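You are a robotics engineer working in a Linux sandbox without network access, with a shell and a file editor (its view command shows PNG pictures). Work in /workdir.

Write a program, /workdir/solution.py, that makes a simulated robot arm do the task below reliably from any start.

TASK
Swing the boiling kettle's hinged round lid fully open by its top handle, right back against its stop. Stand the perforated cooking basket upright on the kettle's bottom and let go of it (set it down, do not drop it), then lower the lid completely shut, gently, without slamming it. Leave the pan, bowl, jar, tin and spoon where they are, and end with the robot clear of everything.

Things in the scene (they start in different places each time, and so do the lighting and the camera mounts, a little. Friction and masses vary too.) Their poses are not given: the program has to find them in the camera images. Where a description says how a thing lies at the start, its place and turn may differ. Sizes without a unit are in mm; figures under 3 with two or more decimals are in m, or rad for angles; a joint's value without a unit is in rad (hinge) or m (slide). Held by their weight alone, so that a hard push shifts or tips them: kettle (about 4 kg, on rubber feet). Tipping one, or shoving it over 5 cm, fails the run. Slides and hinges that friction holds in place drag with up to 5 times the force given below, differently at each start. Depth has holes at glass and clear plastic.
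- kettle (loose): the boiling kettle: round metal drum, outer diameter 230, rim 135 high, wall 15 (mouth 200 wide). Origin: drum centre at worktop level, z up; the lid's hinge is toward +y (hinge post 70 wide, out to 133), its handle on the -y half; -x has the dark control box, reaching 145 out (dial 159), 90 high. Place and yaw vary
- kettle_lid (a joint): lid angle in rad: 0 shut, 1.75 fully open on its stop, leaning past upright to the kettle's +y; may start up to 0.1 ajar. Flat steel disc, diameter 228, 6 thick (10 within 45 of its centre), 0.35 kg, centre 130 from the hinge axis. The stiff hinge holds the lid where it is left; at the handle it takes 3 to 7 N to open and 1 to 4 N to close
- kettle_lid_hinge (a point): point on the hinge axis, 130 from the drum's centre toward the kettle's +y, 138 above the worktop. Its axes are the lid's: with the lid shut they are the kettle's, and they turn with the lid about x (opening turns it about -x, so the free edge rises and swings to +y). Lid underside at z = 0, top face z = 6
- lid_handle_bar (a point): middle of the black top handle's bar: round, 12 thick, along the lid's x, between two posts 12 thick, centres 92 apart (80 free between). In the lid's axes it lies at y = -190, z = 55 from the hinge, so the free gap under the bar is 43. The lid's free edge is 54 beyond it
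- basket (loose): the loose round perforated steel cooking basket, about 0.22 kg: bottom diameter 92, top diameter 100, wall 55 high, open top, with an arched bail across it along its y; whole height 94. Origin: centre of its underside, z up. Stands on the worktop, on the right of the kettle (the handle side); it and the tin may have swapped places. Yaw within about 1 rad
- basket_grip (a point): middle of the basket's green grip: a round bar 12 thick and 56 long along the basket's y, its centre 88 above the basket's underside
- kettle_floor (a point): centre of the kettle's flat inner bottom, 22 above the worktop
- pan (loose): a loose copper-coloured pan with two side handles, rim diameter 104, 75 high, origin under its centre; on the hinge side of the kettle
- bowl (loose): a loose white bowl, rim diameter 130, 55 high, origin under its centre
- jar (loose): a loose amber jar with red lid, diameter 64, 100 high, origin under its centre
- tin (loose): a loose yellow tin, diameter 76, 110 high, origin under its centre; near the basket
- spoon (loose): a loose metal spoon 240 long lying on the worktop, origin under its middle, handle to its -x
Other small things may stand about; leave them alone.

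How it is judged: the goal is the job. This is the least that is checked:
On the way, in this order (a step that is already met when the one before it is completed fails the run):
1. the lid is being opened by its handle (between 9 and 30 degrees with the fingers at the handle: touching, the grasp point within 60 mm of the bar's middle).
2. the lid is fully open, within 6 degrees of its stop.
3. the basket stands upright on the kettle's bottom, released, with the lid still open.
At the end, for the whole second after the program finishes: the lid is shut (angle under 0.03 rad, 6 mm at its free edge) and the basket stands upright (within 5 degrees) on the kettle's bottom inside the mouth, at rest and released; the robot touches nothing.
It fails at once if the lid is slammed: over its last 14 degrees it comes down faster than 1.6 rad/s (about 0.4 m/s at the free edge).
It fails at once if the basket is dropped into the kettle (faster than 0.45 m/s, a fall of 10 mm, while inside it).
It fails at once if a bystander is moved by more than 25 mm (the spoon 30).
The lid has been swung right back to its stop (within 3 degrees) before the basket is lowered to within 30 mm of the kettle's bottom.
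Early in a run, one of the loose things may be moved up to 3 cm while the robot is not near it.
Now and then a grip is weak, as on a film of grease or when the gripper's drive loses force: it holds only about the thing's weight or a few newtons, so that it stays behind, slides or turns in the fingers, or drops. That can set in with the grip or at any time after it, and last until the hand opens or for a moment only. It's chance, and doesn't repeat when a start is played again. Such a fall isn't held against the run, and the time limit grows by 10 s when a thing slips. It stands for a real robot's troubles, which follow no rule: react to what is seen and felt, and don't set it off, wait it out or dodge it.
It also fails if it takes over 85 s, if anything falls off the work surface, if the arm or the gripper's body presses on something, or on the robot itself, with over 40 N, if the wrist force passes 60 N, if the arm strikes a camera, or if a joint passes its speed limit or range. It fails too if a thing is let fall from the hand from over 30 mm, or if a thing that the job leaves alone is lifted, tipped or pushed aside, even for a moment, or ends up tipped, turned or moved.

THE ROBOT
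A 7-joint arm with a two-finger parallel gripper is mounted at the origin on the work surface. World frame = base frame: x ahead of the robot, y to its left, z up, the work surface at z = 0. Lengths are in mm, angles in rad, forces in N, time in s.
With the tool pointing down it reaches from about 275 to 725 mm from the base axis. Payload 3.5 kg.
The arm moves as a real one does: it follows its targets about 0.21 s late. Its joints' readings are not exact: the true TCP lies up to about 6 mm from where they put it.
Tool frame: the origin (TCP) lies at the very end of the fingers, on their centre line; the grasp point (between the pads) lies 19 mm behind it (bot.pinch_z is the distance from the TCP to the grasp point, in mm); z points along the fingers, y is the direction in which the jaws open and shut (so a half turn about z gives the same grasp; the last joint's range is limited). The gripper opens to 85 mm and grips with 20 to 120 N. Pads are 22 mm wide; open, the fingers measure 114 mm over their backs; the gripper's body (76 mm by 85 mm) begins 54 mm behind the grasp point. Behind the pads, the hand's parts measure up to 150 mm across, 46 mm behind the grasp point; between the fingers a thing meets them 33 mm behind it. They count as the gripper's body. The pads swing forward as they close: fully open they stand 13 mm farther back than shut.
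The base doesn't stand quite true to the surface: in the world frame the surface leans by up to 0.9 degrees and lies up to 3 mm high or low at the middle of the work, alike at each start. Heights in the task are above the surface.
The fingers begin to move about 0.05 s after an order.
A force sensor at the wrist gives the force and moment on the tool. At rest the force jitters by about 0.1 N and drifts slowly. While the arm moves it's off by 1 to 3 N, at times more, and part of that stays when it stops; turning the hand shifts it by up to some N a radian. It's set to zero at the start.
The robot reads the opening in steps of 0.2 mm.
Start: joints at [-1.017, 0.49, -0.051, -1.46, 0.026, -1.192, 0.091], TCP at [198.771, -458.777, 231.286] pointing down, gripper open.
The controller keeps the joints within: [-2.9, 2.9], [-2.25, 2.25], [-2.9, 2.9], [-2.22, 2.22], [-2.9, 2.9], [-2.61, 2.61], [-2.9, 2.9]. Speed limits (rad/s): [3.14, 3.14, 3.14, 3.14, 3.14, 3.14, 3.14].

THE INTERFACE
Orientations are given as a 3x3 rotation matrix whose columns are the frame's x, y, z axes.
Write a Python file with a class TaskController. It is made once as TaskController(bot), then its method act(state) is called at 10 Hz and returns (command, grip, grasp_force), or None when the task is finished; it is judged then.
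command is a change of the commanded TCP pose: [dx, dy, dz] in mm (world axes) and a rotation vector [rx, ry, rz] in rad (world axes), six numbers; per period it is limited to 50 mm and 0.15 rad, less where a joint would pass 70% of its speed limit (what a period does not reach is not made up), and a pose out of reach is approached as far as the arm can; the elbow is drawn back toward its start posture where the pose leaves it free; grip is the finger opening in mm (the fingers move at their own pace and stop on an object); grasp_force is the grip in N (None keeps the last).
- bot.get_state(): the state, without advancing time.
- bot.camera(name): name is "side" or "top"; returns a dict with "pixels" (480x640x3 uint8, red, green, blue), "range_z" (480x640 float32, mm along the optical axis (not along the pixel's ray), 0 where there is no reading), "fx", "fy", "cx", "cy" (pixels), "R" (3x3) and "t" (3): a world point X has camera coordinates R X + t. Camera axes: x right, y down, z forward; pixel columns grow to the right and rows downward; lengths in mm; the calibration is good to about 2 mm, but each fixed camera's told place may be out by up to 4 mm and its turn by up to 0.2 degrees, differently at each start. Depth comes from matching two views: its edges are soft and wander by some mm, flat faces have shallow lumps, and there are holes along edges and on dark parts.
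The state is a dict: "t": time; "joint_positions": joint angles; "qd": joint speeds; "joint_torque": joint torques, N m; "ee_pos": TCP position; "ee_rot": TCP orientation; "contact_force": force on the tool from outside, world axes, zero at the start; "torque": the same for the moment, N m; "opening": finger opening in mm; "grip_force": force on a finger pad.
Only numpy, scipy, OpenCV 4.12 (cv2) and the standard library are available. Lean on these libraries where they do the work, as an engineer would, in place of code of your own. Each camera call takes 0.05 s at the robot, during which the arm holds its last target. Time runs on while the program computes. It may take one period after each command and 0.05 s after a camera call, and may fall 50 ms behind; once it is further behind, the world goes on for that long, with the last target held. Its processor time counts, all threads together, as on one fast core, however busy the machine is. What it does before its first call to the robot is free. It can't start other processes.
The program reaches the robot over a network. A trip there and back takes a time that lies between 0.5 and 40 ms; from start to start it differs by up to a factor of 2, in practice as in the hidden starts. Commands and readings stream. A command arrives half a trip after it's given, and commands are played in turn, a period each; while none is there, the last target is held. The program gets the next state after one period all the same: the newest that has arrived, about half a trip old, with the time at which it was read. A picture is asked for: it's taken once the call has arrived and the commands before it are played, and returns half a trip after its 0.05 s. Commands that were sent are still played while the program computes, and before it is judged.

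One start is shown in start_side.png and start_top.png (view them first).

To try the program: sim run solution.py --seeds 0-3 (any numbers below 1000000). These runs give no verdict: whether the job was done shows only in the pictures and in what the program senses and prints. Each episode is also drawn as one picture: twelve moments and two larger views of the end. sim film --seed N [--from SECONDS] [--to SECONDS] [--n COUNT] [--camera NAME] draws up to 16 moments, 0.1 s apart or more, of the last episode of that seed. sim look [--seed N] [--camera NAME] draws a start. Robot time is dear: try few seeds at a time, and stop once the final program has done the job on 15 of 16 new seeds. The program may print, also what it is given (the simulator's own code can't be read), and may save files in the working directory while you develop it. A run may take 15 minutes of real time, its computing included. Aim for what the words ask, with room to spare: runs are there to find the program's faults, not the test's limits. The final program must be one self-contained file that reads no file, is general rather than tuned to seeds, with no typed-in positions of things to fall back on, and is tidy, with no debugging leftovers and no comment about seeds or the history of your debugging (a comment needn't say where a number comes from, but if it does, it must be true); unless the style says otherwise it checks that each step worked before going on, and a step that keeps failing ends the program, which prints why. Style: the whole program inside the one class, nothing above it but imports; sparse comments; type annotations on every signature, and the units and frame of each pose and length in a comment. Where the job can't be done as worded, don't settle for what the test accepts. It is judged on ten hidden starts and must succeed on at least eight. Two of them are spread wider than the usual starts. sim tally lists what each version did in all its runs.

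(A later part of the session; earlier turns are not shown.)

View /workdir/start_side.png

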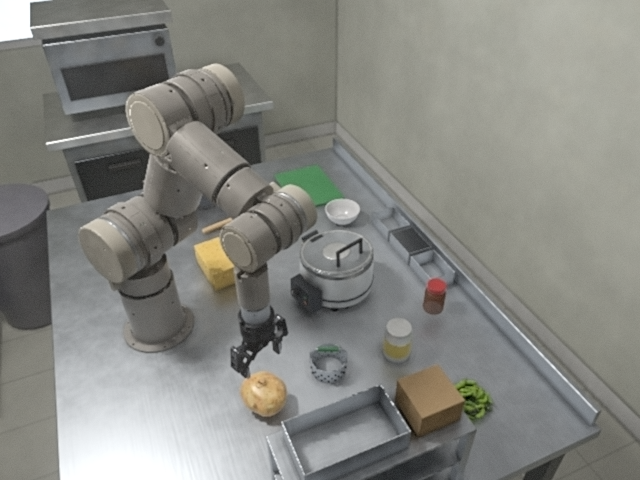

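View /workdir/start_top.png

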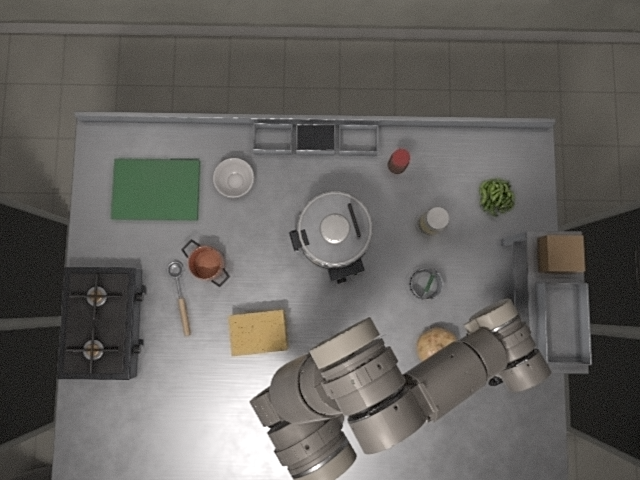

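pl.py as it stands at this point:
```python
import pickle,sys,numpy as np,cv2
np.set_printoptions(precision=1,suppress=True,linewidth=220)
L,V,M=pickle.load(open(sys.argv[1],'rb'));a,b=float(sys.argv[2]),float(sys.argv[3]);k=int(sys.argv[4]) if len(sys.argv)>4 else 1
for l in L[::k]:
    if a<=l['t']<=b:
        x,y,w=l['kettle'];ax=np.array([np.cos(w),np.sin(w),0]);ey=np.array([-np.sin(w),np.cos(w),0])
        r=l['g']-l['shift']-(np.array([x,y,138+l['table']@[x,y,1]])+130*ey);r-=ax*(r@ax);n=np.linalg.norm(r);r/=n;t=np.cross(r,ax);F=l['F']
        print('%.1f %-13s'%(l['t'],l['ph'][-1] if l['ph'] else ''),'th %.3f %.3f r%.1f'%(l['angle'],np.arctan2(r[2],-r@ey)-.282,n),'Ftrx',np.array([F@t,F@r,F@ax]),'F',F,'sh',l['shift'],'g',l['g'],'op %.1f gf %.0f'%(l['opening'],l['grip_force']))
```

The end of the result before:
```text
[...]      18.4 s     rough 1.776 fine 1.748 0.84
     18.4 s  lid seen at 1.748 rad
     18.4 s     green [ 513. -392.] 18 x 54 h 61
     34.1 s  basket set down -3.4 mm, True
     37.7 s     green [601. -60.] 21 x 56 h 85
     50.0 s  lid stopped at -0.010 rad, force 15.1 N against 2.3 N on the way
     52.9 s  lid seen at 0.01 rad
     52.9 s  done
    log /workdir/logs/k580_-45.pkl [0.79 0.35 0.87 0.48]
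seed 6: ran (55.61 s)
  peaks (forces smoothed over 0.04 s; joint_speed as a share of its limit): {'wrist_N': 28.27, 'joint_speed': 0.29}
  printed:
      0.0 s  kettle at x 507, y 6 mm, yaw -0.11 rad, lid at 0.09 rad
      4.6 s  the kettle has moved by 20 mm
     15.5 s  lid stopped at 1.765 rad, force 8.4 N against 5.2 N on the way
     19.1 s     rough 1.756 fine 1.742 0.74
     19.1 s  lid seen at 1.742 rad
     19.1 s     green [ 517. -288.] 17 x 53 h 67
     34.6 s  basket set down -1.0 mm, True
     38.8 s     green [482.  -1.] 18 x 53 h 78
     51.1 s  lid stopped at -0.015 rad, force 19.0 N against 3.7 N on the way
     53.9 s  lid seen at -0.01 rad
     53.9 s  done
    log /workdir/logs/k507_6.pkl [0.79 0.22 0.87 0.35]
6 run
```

```bash
cd /workdir; cat > sm.py <<'E'
import pickle,sys,glob,numpy as np
np.set_printoptions(precision=0,suppress=True,linewidth=220)
for f in sorted(glob.glob('logs/*.pkl')):
    L=pickle.load(open(f,'rb'))[0];out=[];cur=None
    for l in L:
        n='/'.join(p[1:] for p in l['ph'][:2]);F=np.linalg.norm(l['F'])
        if not out or out[-1][0]!=n: out.append([n,l['t'],F])
        out[-1][2]=max(out[-1][2],F)
    print(f[5:],' '.join('%s@%.0f:%.0f'%tuple(o) for o in out if o[2]>8),'| q',(np.abs([l['joint_positions'] for l in L]).max(0)/[2.9,2.25,2.9,2.22,2.9,2.61,2.9]*100),'q4min %.2f q6min %.2f'%tuple(np.abs([l['joint_positions'] for l in L]).min(0)[[3,5]]),'sh',L[-1]['shift'])
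E
python3 sm.py; python3 pl.py logs/k515_6.pkl 24.5 27.5 | cut -c1-20,62-; python3 pl.py logs/k515_6.pkl 36 45 3| cut -c1-20,62-;python3 pl.py logs/k440_-17.pkl 9.5 17 2;python3 pl.py logs/k440_-17.pkl 50.9 52.2
```

```bash
cd /workdir; ls -t pics | head -6; cp pics/$(ls -t pics | grep '_4.png' | head -1) v.png
```

View /workdir/v.png

```text
k440_-17.pkl swing@10:17 swing/wait@16:9 leave_handle/wait@17:9 place_basket/probe@33:15 place_basket/wait@35:37 swing@46:19 swing/wait@52:28 leave_handle/wait@52:12 | q [42. 37. 14. 85. 25. 70. 38.] q4min 1.23 q6min 0.71 sh [-2.  0.  2.]
k507_6.pkl swing@10:13 swing/wait@16:9 swing@45:20 swing/wait@51:29 leave_handle/wait@51:8 | q [35. 43. 11. 79. 28. 71. 57.] q4min 0.84 q6min 0.82 sh [-1.  0.  2.]
k515_6.pkl swing@9:14 swing/wait@14:9 place_basket/wait@44:9 swing@54:16 swing/wait@60:24 | q [35. 48. 16. 82. 29. 67. 41.] q4min 0.67 q6min 0.63 sh [-1. -0.  1.]
k579_57.pkl travel@0:8 take_handle@8:15 swing@10:18 swing/wait@16:9 place_basket/probe@33:14 place_basket/wait@36:25 swing@46:20 swing/wait@52:28 leave_handle/wait@52:16 | q [43. 44. 22. 72. 28. 72. 29.] q4min 0.66 q6min 0.79 sh [ 3. -5. -1.]
k580_-45.pkl swing@9:13 swing/wait@15:10 leave_handle/wait@15:9 place_basket/probe@32:13 place_basket/wait@34:21 swing@44:16 swing/wait@50:24 | q [35. 49. 11. 70. 30. 67. 28.] q4min 0.70 q6min 0.77 sh [ 0. -1.  2.]
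k637_-7.pkl take_handle@8:15 swing@10:18 swing/wait@16:13 leave_handle/wait@16:12 swing@46:16 swing/wait@52:23 leave_handle/wait@52:12 | q [35. 54. 19. 72. 30. 66. 41.] q4min 0.38 q6min 0.47 sh [2. 4. 1.]
24.6 _wait         t1] F [-0.1 -0.2  0.1] sh [-2.   2.2  2.1] g [ 605.6 -298.2   87.7] op 48.0 gf 0
24.7 _wait         t2] F [-0.2  0.  -0.1] sh [-2.   2.2  2.1] g [ 605.6 -298.2   87.7] op 44.9 gf 0
24.8 _wait         t2] F [-0.2 -0.1  0. ] sh [-2.   2.2  2.1] g [ 605.6 -298.2   87.5] op 40.8 gf 0
24.9 _wait         t3] F [-0.2  0.1  0. ] sh [-2.   2.2  2.1] g [ 605.6 -298.2   87.5] op 36.9 gf 0
25.0 _wait         t1] F [-0.2 -0.2  0.1] sh [-2.   2.2  2.1] g [ 605.5 -298.2   87.4] op 32.8 gf 0
25.1 _wait         t ] F [-0.  -0.1 -0.1] sh [-2.   2.2  2.1] g [ 605.5 -298.2   87.4] op 28.9 gf 0
25.2 _wait         t1] F [-0.1 -0.  -0.1] sh [-2.   2.2  2.1] g [ 605.5 -298.2   87.3] op 24.8 gf 0
25.3 _wait         t2] F [-0.3 -0.2  0. ] sh [-2.   2.2  2.1] g [ 605.5 -298.2   87.3] op 21.0 gf 0
25.4 _wait         t1] F [-0.2 -0.2 -0.1] sh [-2.   2.2  2.1] g [ 605.5 -298.2   87.2] op 16.8 gf 0
25.5 _wait         tF [ 0.2 -1.1  0.2] sh [-2.   2.2  2.1] g [ 605.5 -298.3   87.2] op 13.0 gf 0
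25.6 _wait         t2] F [ 0.1 -0.3 -1.5] sh [-2.   2.2  2.1] g [ 605.6 -298.2   87.3] op 10.6 gf 39
25.7 _wait         t6] F [-0.7  0.   1.9] sh [-2.   2.2  2.1] g [ 605.6 -298.1   87.3] op 10.6 gf 39
25.8 _wait         t4] F [-0.4  0.1  2.4] sh [-2.   2.2  2.1] g [ 605.6 -298.2   87.2] op 10.6 gf 39
25.9 _wait         tF [ 0.6 -0.6  0.6] sh [-2.   2.2  2.1] g [ 605.5 -298.2   87. ] op 11.7 gf 7
26.0 _wait         tF [ 0.3 -0.5  0.2] sh [-2.   2.2  2.1] g [ 605.3 -298.2   86.9] op 11.7 gf 6
26.1 _travel       tF [ 0.2 -0.7  0.8] sh [-2.   2.2  2.1] g [ 605.3 -298.2   86.9] op 11.7 gf 6
26.2 _travel       tF [-0.1 -0.3  0.7] sh [-2.   2.2  2.1] g [ 605.3 -298.2   86.9] op 11.7 gf 6
26.3 _travel       t3] F [ 0.1 -0.7 -1.7] sh [-2.   2.2  2.1] g [ 605.  -297.9   87.4] op 11.7 gf 6
26.4 _travel       t6] F [-0.7 -0.3 -2. ] sh [-2.   2.2  2.1] g [ 603.6 -297.2   92.3] op 11.7 gf 5
26.5 _travel       t2] F [ 0.   0.5 -1.3] sh [-2.   2.2  2.1] g [ 604.4 -297.4  103.7] op 11.7 gf 4
26.6 _travel       t1] F [-0.2 -0.3 -1.6] sh [-2.   2.2  2.1] g [ 605.3 -297.8  120.5] op 4.8 gf 0
26.7 _travel       t3] F [-0.2  0.4 -0.5] sh [-2.   2.2  2.1] g [ 605.7 -298.3  140.2] op 0.0 gf 0
26.8 _travel       t2] F [-0.3 -0.   1.1] sh [-2.   2.2  2.1] g [ 606.  -298.4  161.2] op 3.5 gf 0
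26.9 _travel       t3] F [ 0.  -0.6  0.1] sh [-2.   2.2  2.1] g [ 606.7 -298.9  179.6] op 18.4 gf 0
27.0 _travel       t ] F [-1.   0.2 -1.1] sh [-2.   2.2  2.1] g [ 605.5 -297.6  192.2] op 33.3 gf 0
27.1 _travel       t8] F [-0.8  0.3 -1.6] sh [-2.   2.2  2.1] g [ 602.3 -294.9  205. ] op 36.1 gf 0
27.2 _travel       t1] F [-0.1 -0.3 -1. ] sh [-2.   2.2  2.1] g [ 600.3 -284.9  222.1] op 36.1 gf 0
27.3 _travel       t6] F [ 0.7  0.  -1.3] sh [-2.   2.2  2.1] g [ 595.6 -269.8  240.6] op 36.1 gf 0
27.4 _travel       t] F [-1.   0.5 -0.4] sh [-2.   2.2  2.1] g [ 587.9 -250.1  257.2] op 36.1 gf 0
27.5 _travel       t] F [ 0.3 -0.5 -0.9] sh [-2.   2.2  2.1] g [ 579.1 -227.1  272.7] op 36.1 gf 0
36.1 _wait         t3] F [ 0.5  0.5 -0.2] sh [-2.   2.2  2.1] g [ 605.6 -297.1   87.8] op 48.0 gf 0
36.4 _wait         t2] F [-0.   0.5 -0.4] sh [-2.   2.2  2.1] g [ 605.6 -297.1   87.5] op 36.9 gf 0
36.7 _wait         t ] F [0.1 0.3 0.1] sh [-2.   2.2  2.1] g [ 605.5 -297.1   87.4] op 24.8 gf 0
37.0 _wait         t2] F [ 1.  -0.7 -0.2] sh [-2.   2.2  2.1] g [ 605.6 -297.3   87.5] op 13.0 gf 0
37.3 _wait         t2] F [0.2 1.1 1.4] sh [-2.   2.2  2.1] g [ 605.6 -297.1   87.5] op 10.6 gf 39
37.6 _travel       t1] F [0.3 1.2 1.3] sh [-2.   2.2  2.1] g [ 605.6 -297.2   87.5] op 10.6 gf 39
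37.9 _travel       t2] F [-0.9  0.9 -3.8] sh [-2.   2.2  2.1] g [ 602.  -295.9   90.1] op 10.6 gf 39
38.2 _travel       t6] F [-0.2  1.1 -3.8] sh [-2.   2.2  2.1] g [ 605.8 -296.   139.7] op 10.6 gf 39
38.5 _travel       t6] F [-0.4  0.7 -3.1] sh [-2.   2.2  2.1] g [ 606.3 -295.8  204.1] op 11.0 gf 23
38.8 _travel       t] F [ 0.1 -0.5 -3.5] sh [-2.   2.2  2.1] g [ 602.3 -286.3  256.8] op 10.4 gf 41
39.1 _travel       t] F [ 0.7 -0.2 -3.9] sh [-2.   2.2  2.1] g [ 588.3 -234.   269.5] op 10.4 gf 41
39.4 _travel       t] F [ 0.2  0.7 -2.9] sh [-2.   2.2  2.1] g [ 569.8 -171.6  268.1] op 10.4 gf 41
39.7 _travel       t] F [ 0.2  0.3 -3.1] sh [-2.   2.2  2.1] g [ 550.8 -108.5  265.4] op 10.4 gf 41
40.0 _travel       t] F [-0.4  0.4 -2.8] sh [-2.   2.2  2.1] g [532.  -45.8 262.5] op 10.4 gf 41
40.3 _settle       t] F [ 0.2  1.5 -3.6] sh [-2.   2.2  2.1] g [518.6  -2.5 259.8] op 10.4 gf 41
40.6 _travel       t] F [-0.1  0.4 -3.2] sh [-2.   2.2  2.1] g [515.5   4.7 258.5] op 10.4 gf 41
40.9 _travel       t] F [ 0.9  0.7 -2.4] sh [-2.   2.2  2.1] g [516.6   5.9 253.2] op 10.4 gf 41
41.2 _travel       t] F [-0.1  0.3 -2.3] sh [-2.   2.2  2.1] g [515.6   6.2 221. ] op 10.4 gf 41
41.5 _travel       t3] F [ 0.3  0.1 -3.3] sh [-2.   2.2  2.1] g [515.6   6.3 177.1] op 10.4 gf 41
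41.8 _settle       t2] F [-0.1  0.3 -4.2] sh [-2.   2.2  2.1] g [515.    6.2 144.8] op 10.4 gf 41
42.1 _tare         t5] F [-0.2  0.8 -2.9] sh [-2.   2.2  2.1] g [515.3   6.1 139. ] op 10.4 gf 41
42.4 _probe        tF [ 0.1 -0.1  0.1] sh [-2.   2.2  2.1] g [514.3   5.9 137.8] op 10.4 gf 41
42.7 _probe        t ] F [-0.3 -0.6 -0.2] sh [-2.   2.2  2.1] g [515.    6.  135.6] op 10.4 gf 41
43.0 _probe        t1] F [-0.3 -0.4 -0.3] sh [-2.   2.2  2.1] g [515.3   6.1 131.9] op 10.4 gf 41
43.3 _probe        t ] F [-0.1 -0.2 -0.2] sh [-2.   2.2  2.1] g [515.7   6.1 128.3] op 10.4 gf 41
43.6 _probe        t3] F [0.4 0.1 0. ] sh [-2.   2.2  2.1] g [516.1   6.2 124.6] op 10.4 gf 41
43.9 _probe        t3] F [ 0.4  0.  -0.1] sh [-2.   2.2  2.1] g [515.4   6.1 120.4] op 10.4 gf 41
44.2 _probe        t4] F [0.6 0.3 3.2] sh [-2.   2.2  2.1] g [515.6   6.1 116.7] op 10.4 gf 42
44.5 _wait         t7] F [1.2 1.1 8.5] sh [-2.   2.2  2.1] g [515.9   6.  115.7] op 10.4 gf 42
44.8 _wait         t2] F [-0.1  0.2  2.4] sh [-2.   2.2  2.1] g [514.2   5.8 115.4] op 17.5 gf 0
9.6 _take_handle  th 0.015 0.013 r196.9 Ftrx [ 2.8 -2.6 -2.7] F [-2.9  3.2  2. ] sh [-0.   0.1  0.1] g [426.5 -74.4 198. ] op 10.6 gf 39
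9.8 _swing        th 0.021 0.013 r197.0 Ftrx [ 2.7 -3.8 -3.5] F [-3.7  4.2  1.5] sh [-0.1  0.3  0.2] g [426.5 -74.4 198. ] op 10.6 gf 39
10.0 _swing        th 0.051 0.013 r197.1 Ftrx [ 3.  -1.7 -3.5] F [-3.6  2.3  2.3] sh [-0.3  0.4  0.2] g [426.5 -74.4 198. ] op 10.6 gf 39
10.2 _swing        th 0.105 0.025 r197.5 Ftrx [-7.2 -5.8 -6. ] F [-6.2  3.  -8.6] sh [-0.7  0.7  0. ] g [426.5 -73.7 200.2] op 10.6 gf 39
10.4 _swing        th 0.183 0.063 r197.8 Ftrx [-7.5 -5.6 -5.6] F [-5.7  2.4 -8.9] sh [-1.   1.  -0.1] g [426.3 -71.3 207.4] op 10.6 gf 39
10.6 _swing        th 0.281 0.126 r198.0 Ftrx [-7.5 -3.7 -4.2] F [-4.3  0.2 -8.4] sh [-1.3  1.2 -0.1] g [425.9 -66.7 218.9] op 10.6 gf 39
10.8 _swing        th 0.381 0.211 r198.0 Ftrx [-7.3 -1.8 -4.8] F [-4.7 -2.2 -7.3] sh [-1.6  1.2 -0.2] g [425.2 -59.4 234.2] op 10.6 gf 39
11.0 _swing        th 0.481 0.310 r198.1 Ftrx [-7.6  0.5 -3.4] F [-3.1 -4.9 -6. ] sh [-1.7  1.2 -0.2] g [424.4 -49.4 250.9] op 10.6 gf 39
11.2 _swing        th 0.581 0.411 r198.2 Ftrx [-6.6  0.2 -2.1] F [-1.8 -4.5 -4.9] sh [-1.8  1.2 -0.2] g [423.3 -37.6 267. ] op 10.6 gf 40
11.4 _swing        th 0.681 0.511 r198.3 Ftrx [-6.6  1.8 -1.4] F [-1.  -6.  -3.4] sh [-1.9  1.2 -0.1] g [422.2 -24.2 281.8] op 10.6 gf 40
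11.6 _swing        th 0.781 0.611 r198.5 Ftrx [-6.3  0.2  0.1] F [ 0.4 -5.1 -3.8] sh [-1.9  1.2 -0.1] g [420.8  -9.6 295.1] op 10.6 gf 39
11.8 _swing        th 0.881 0.710 r198.7 Ftrx [-7.2 -1.   1. ] F [ 1.3 -5.4 -4.8] sh [-1.9  1.2 -0.2] g [419.4   6.  306.7] op 10.6 gf 39
12.0 _swing        th 0.981 0.807 r198.8 Ftrx [-6.7  1.5 -1.8] F [-1.4 -6.8 -1.8] sh [-1.8  1.2 -0.2] g [418.   22.6 316.6] op 10.6 gf 40
12.2 _swing        th 1.081 0.904 r198.6 Ftrx [-7.   5.8 -4. ] F [-3.5 -8.9  2.8] sh [-2.   1.1  0.1] g [416.5  40.1 324.8] op 10.6 gf 40
12.4 _swing        th 1.181 1.006 r199.0 Ftrx [-6.2  1.1 -4. ] F [-3.6 -6.5 -0.7] sh [-2.2  1.1  0.1] g [414.8  58.9 331.7] op 10.6 gf 40
12.6 _swing        th 1.281 1.098 r198.6 Ftrx [-6.4  7.7 -3.3] F [-2.8 -8.   6.4] sh [-2.3  1.   0.4] g [413.2  76.8 336. ] op 10.6 gf 40
12.8 _swing        th 1.381 1.197 r197.9 Ftrx [-5.8 11.1 -6.1] F [-5.7 -7.2 10.5] sh [-2.6  0.9  1.2] g [411.9  96.1 338.8] op 10.6 gf 40
13.0 _swing        th 1.480 1.297 r197.4 Ftrx [-5.4 11.9 -7.2] F [-6.8 -5.7 12. ] sh [-3.   0.8  2. ] g [410.7 115.8 339.9] op 10.6 gf 41
13.2 _swing        th 1.555 1.398 r196.9 Ftrx [-5.2 12.4 -9.1] F [-8.9 -4.4 12.9] sh [-3.6  0.9  2.8] g [409.3 135.7 339.1] op 10.6 gf 41
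13.4 _swing        th 1.608 1.496 r196.5 Ftrx [-5.8 13.6 -8.5] F [-8.3 -3.4 14.5] sh [-4.3  1.   3.8] g [407.9 154.8 336.6] op 10.6 gf 41
13.6 _swing        th 1.645 1.568 r196.3 Ftrx [-4.5  7.3 -8.4] F [-8.2 -2.8  8.2] sh [-4.8  1.1  4.4] g [406.4 168.5 333.7] op 10.6 gf 40
13.8 _swing        th 1.672 1.619 r196.3 Ftrx [-5.2  4.1 -5.7] F [-5.4 -3.9  5.6] sh [-5.2  1.2  4.7] g [405.3 178.1 331. ] op 10.6 gf 40
14.0 _swing        th 1.690 1.654 r196.6 Ftrx [-3.9 -0.1 -4.8] F [-4.6 -4.   1.3] sh [-5.4  1.2  4.7] g [404.8 184.7 328.8] op 10.6 gf 40
14.2 _swing        th 1.703 1.680 r196.7 Ftrx [-3.8 -1.5 -4. ] F [-3.8 -4.3  0.1] sh [-5.7  1.2  4.7] g [404.4 189.4 327.1] op 10.6 gf 40
14.4 _swing        th 1.714 1.697 r197.0 Ftrx [-3.9 -4.5 -5.3] F [-5.  -5.7 -2.5] sh [-5.9  1.1  4.5] g [404.3 192.5 325.9] op 10.6 gf 39
14.6 _swing        th 1.724 1.709 r197.3 Ftrx [-3.9 -3.8 -5. ] F [-4.6 -5.4 -1.9] sh [-6.2  1.   4.3] g [404.1 194.8 325. ] op 10.6 gf 39
14.8 _swing        th 1.734 1.720 r197.5 Ftrx [-3.9 -3.  -4.1] F [-3.8 -5.  -1.1] sh [-6.4  0.9  4.2] g [403.9 196.7 324.2] op 10.6 gf 40
15.0 _swing        th 1.744 1.730 r197.5 Ftrx [-3.8 -2.2 -2.2] F [-2.  -4.5 -0.4] sh [-6.5  0.9  4.1] g [403.8 198.5 323.4] op 10.6 gf 40
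15.2 _swing        th 1.754 1.740 r197.6 Ftrx [-3.9 -1.8  0.4] F [ 0.7 -4.2  0.1] sh [-6.5  0.9  4.1] g [403.5 200.3 322.5] op 10.6 gf 40
15.4 _swing        th 1.764 1.750 r197.7 Ftrx [-3.8 -1.   2.2] F [ 2.4 -3.7  0.8] sh [-6.5  0.9  4.1] g [403.3 202.1 321.7] op 10.6 gf 40
15.6 _swing        th 1.774 1.760 r197.7 Ftrx [-3.4 -0.1  3. ] F [ 3.1 -2.9  1.4] sh [-6.4  0.9  4.1] g [403.1 203.8 320.9] op 10.6 gf 40
15.8 _swing        th 1.784 1.770 r197.8 Ftrx [-3.9  1.5  4.1] F [ 4.3 -2.5  3.1] sh [-6.2  0.9  4.1] g [403.  205.6 320. ] op 10.6 gf 40
16.0 _swing        th 1.794 1.779 r197.7 Ftrx [-4.6  3.3  3.4] F [ 3.6 -2.3  5. ] sh [-6.   0.9  4.2] g [402.9 207.3 319.1] op 10.6 gf 40
16.2 _swing        th 1.804 1.789 r197.6 Ftrx [-5.3  3.4  2.3] F [ 2.5 -2.9  5.5] sh [-6.   1.   4.3] g [402.8 209.  318.3] op 10.6 gf 40
16.4 _swing        th 1.791 1.795 r197.5 Ftrx [-7.4  3.6  0.6] F [ 0.9 -4.7  6.7] sh [-6.   1.   4.4] g [402.6 210.  317.8] op 10.6 gf 40
16.6 _wait         th 1.791 1.798 r197.6 Ftrx [-6.8  3.9  0.9] F [ 1.2 -4.   6.7] sh [-6.   1.   4.4] g [402.2 210.6 317.5] op 10.6 gf 40
16.8 _wait         th 1.791 1.791 r197.4 Ftrx [-6.1  6.3  2.4] F [ 2.5 -2.2  8.5] sh [-6.   1.   4.4] g [402.7 209.3 318.1] op 10.6 gf 40
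17.0 _wait         th 1.791 1.798 r197.1 Ftrx [-0.1 -0.2 -1. ] F [-1.  -0.2 -0.1] sh [-6.   1.   4.4] g [401.9 210.3 317. ] op 27.4 gf 0
50.9 _swing        th 0.002 0.020 r197.1 Ftrx [ 3.  -0.3 -3.8] F [-3.8  0.9  2.7] sh [-1.9  0.4  1.6] g [425.9 -74.  200.7] op 10.4 gf 40
51.0 _swing        th -0.003 0.015 r197.1 Ftrx [ 3.2 -0.2 -1.3] F [-1.4  1.1  3. ] sh [-1.9  0.4  1.6] g [425.9 -74.3 199.8] op 10.4 gf 40
51.1 _swing        th -0.008 0.009 r197.1 Ftrx [ 3.7 -0.5  0.4] F [0.3 1.6 3.4] sh [-1.9  0.4  1.6] g [425.8 -74.6 198.8] op 10.4 gf 40
51.2 _swing        th -0.013 0.004 r197.2 Ftrx [ 3.4 -1.1  2.3] F [2.1 2.1 3. ] sh [-1.9  0.4  1.6] g [425.8 -74.9 197.8] op 10.4 gf 39
51.3 _swing        th -0.018 -0.001 r197.2 Ftrx [7.9 0.6 2.5] F [2.4 1.8 7.7] sh [-1.9  0.4  1.6] g [425.8 -75.2 196.9] op 10.4 gf 40
51.4 _swing        th 0.002 -0.002 r197.2 Ftrx [18.8  3.5 -0.4] F [-0.5  1.8 19.1] sh [-1.9  0.4  1.6] g [425.9 -75.3 196.7] op 10.4 gf 41
51.5 _wait         th 0.002 -0.003 r197.2 Ftrx [26.1  6.8 -1.2] F [-1.2  0.6 26.9] sh [-1.9  0.4  1.6] g [425.9 -75.3 196.5] op 10.4 gf 41
51.6 _wait         th 0.002 -0.003 r197.1 Ftrx [26.1 10.1  0.6] F [ 0.8 -2.5 27.9] sh [-1.9  0.4  1.6] g [425.9 -75.2 196.5] op 10.4 gf 42
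51.7 _wait         th 0.002 -0.002 r197.2 Ftrx [15.5  2.4  2.6] F [ 2.5  2.2 15.5] sh [-1.9  0.4  1.6] g [425.8 -75.3 196.7] op 10.4 gf 40
51.8 _wait         th 0.002 -0.001 r197.1 Ftrx [11.2  2.5  3.2] F [ 3.2  0.9 11.5] sh [-1.9  0.4  1.6] g [425.8 -75.2 196.8] op 10.4 gf 40
51.9 _wait         th 0.002 -0.003 r197.0 Ftrx [ 2.2 -1.1  1.2] F [1.1 1.7 1.8] sh [-1.9  0.4  1.6] g [425.6 -75.2 196.5] op 13.0 gf 0
52.0 _wait         th 0.002 -0.008 r197.2 Ftrx [ 0.8 -0.3 -0.5] F [-0.5  0.5  0.6] sh [-1.9  0.4  1.6] g [424.4 -75.6 195.6] op 27.4 gf 0
52.1 _travel       th 0.002 -0.005 r197.1 Ftrx [ 0.4 -0.5 -0. ] F [-0.1  0.5  0.3] sh [-1.9  0.4  1.6] g [424.7 -75.4 196.1] op 30.0 gf 0
```

```text
film_31_6.png
film_31_5.png
film_31_4.png
film_31_3.png
film_31_2.png
film_31_1.png
```

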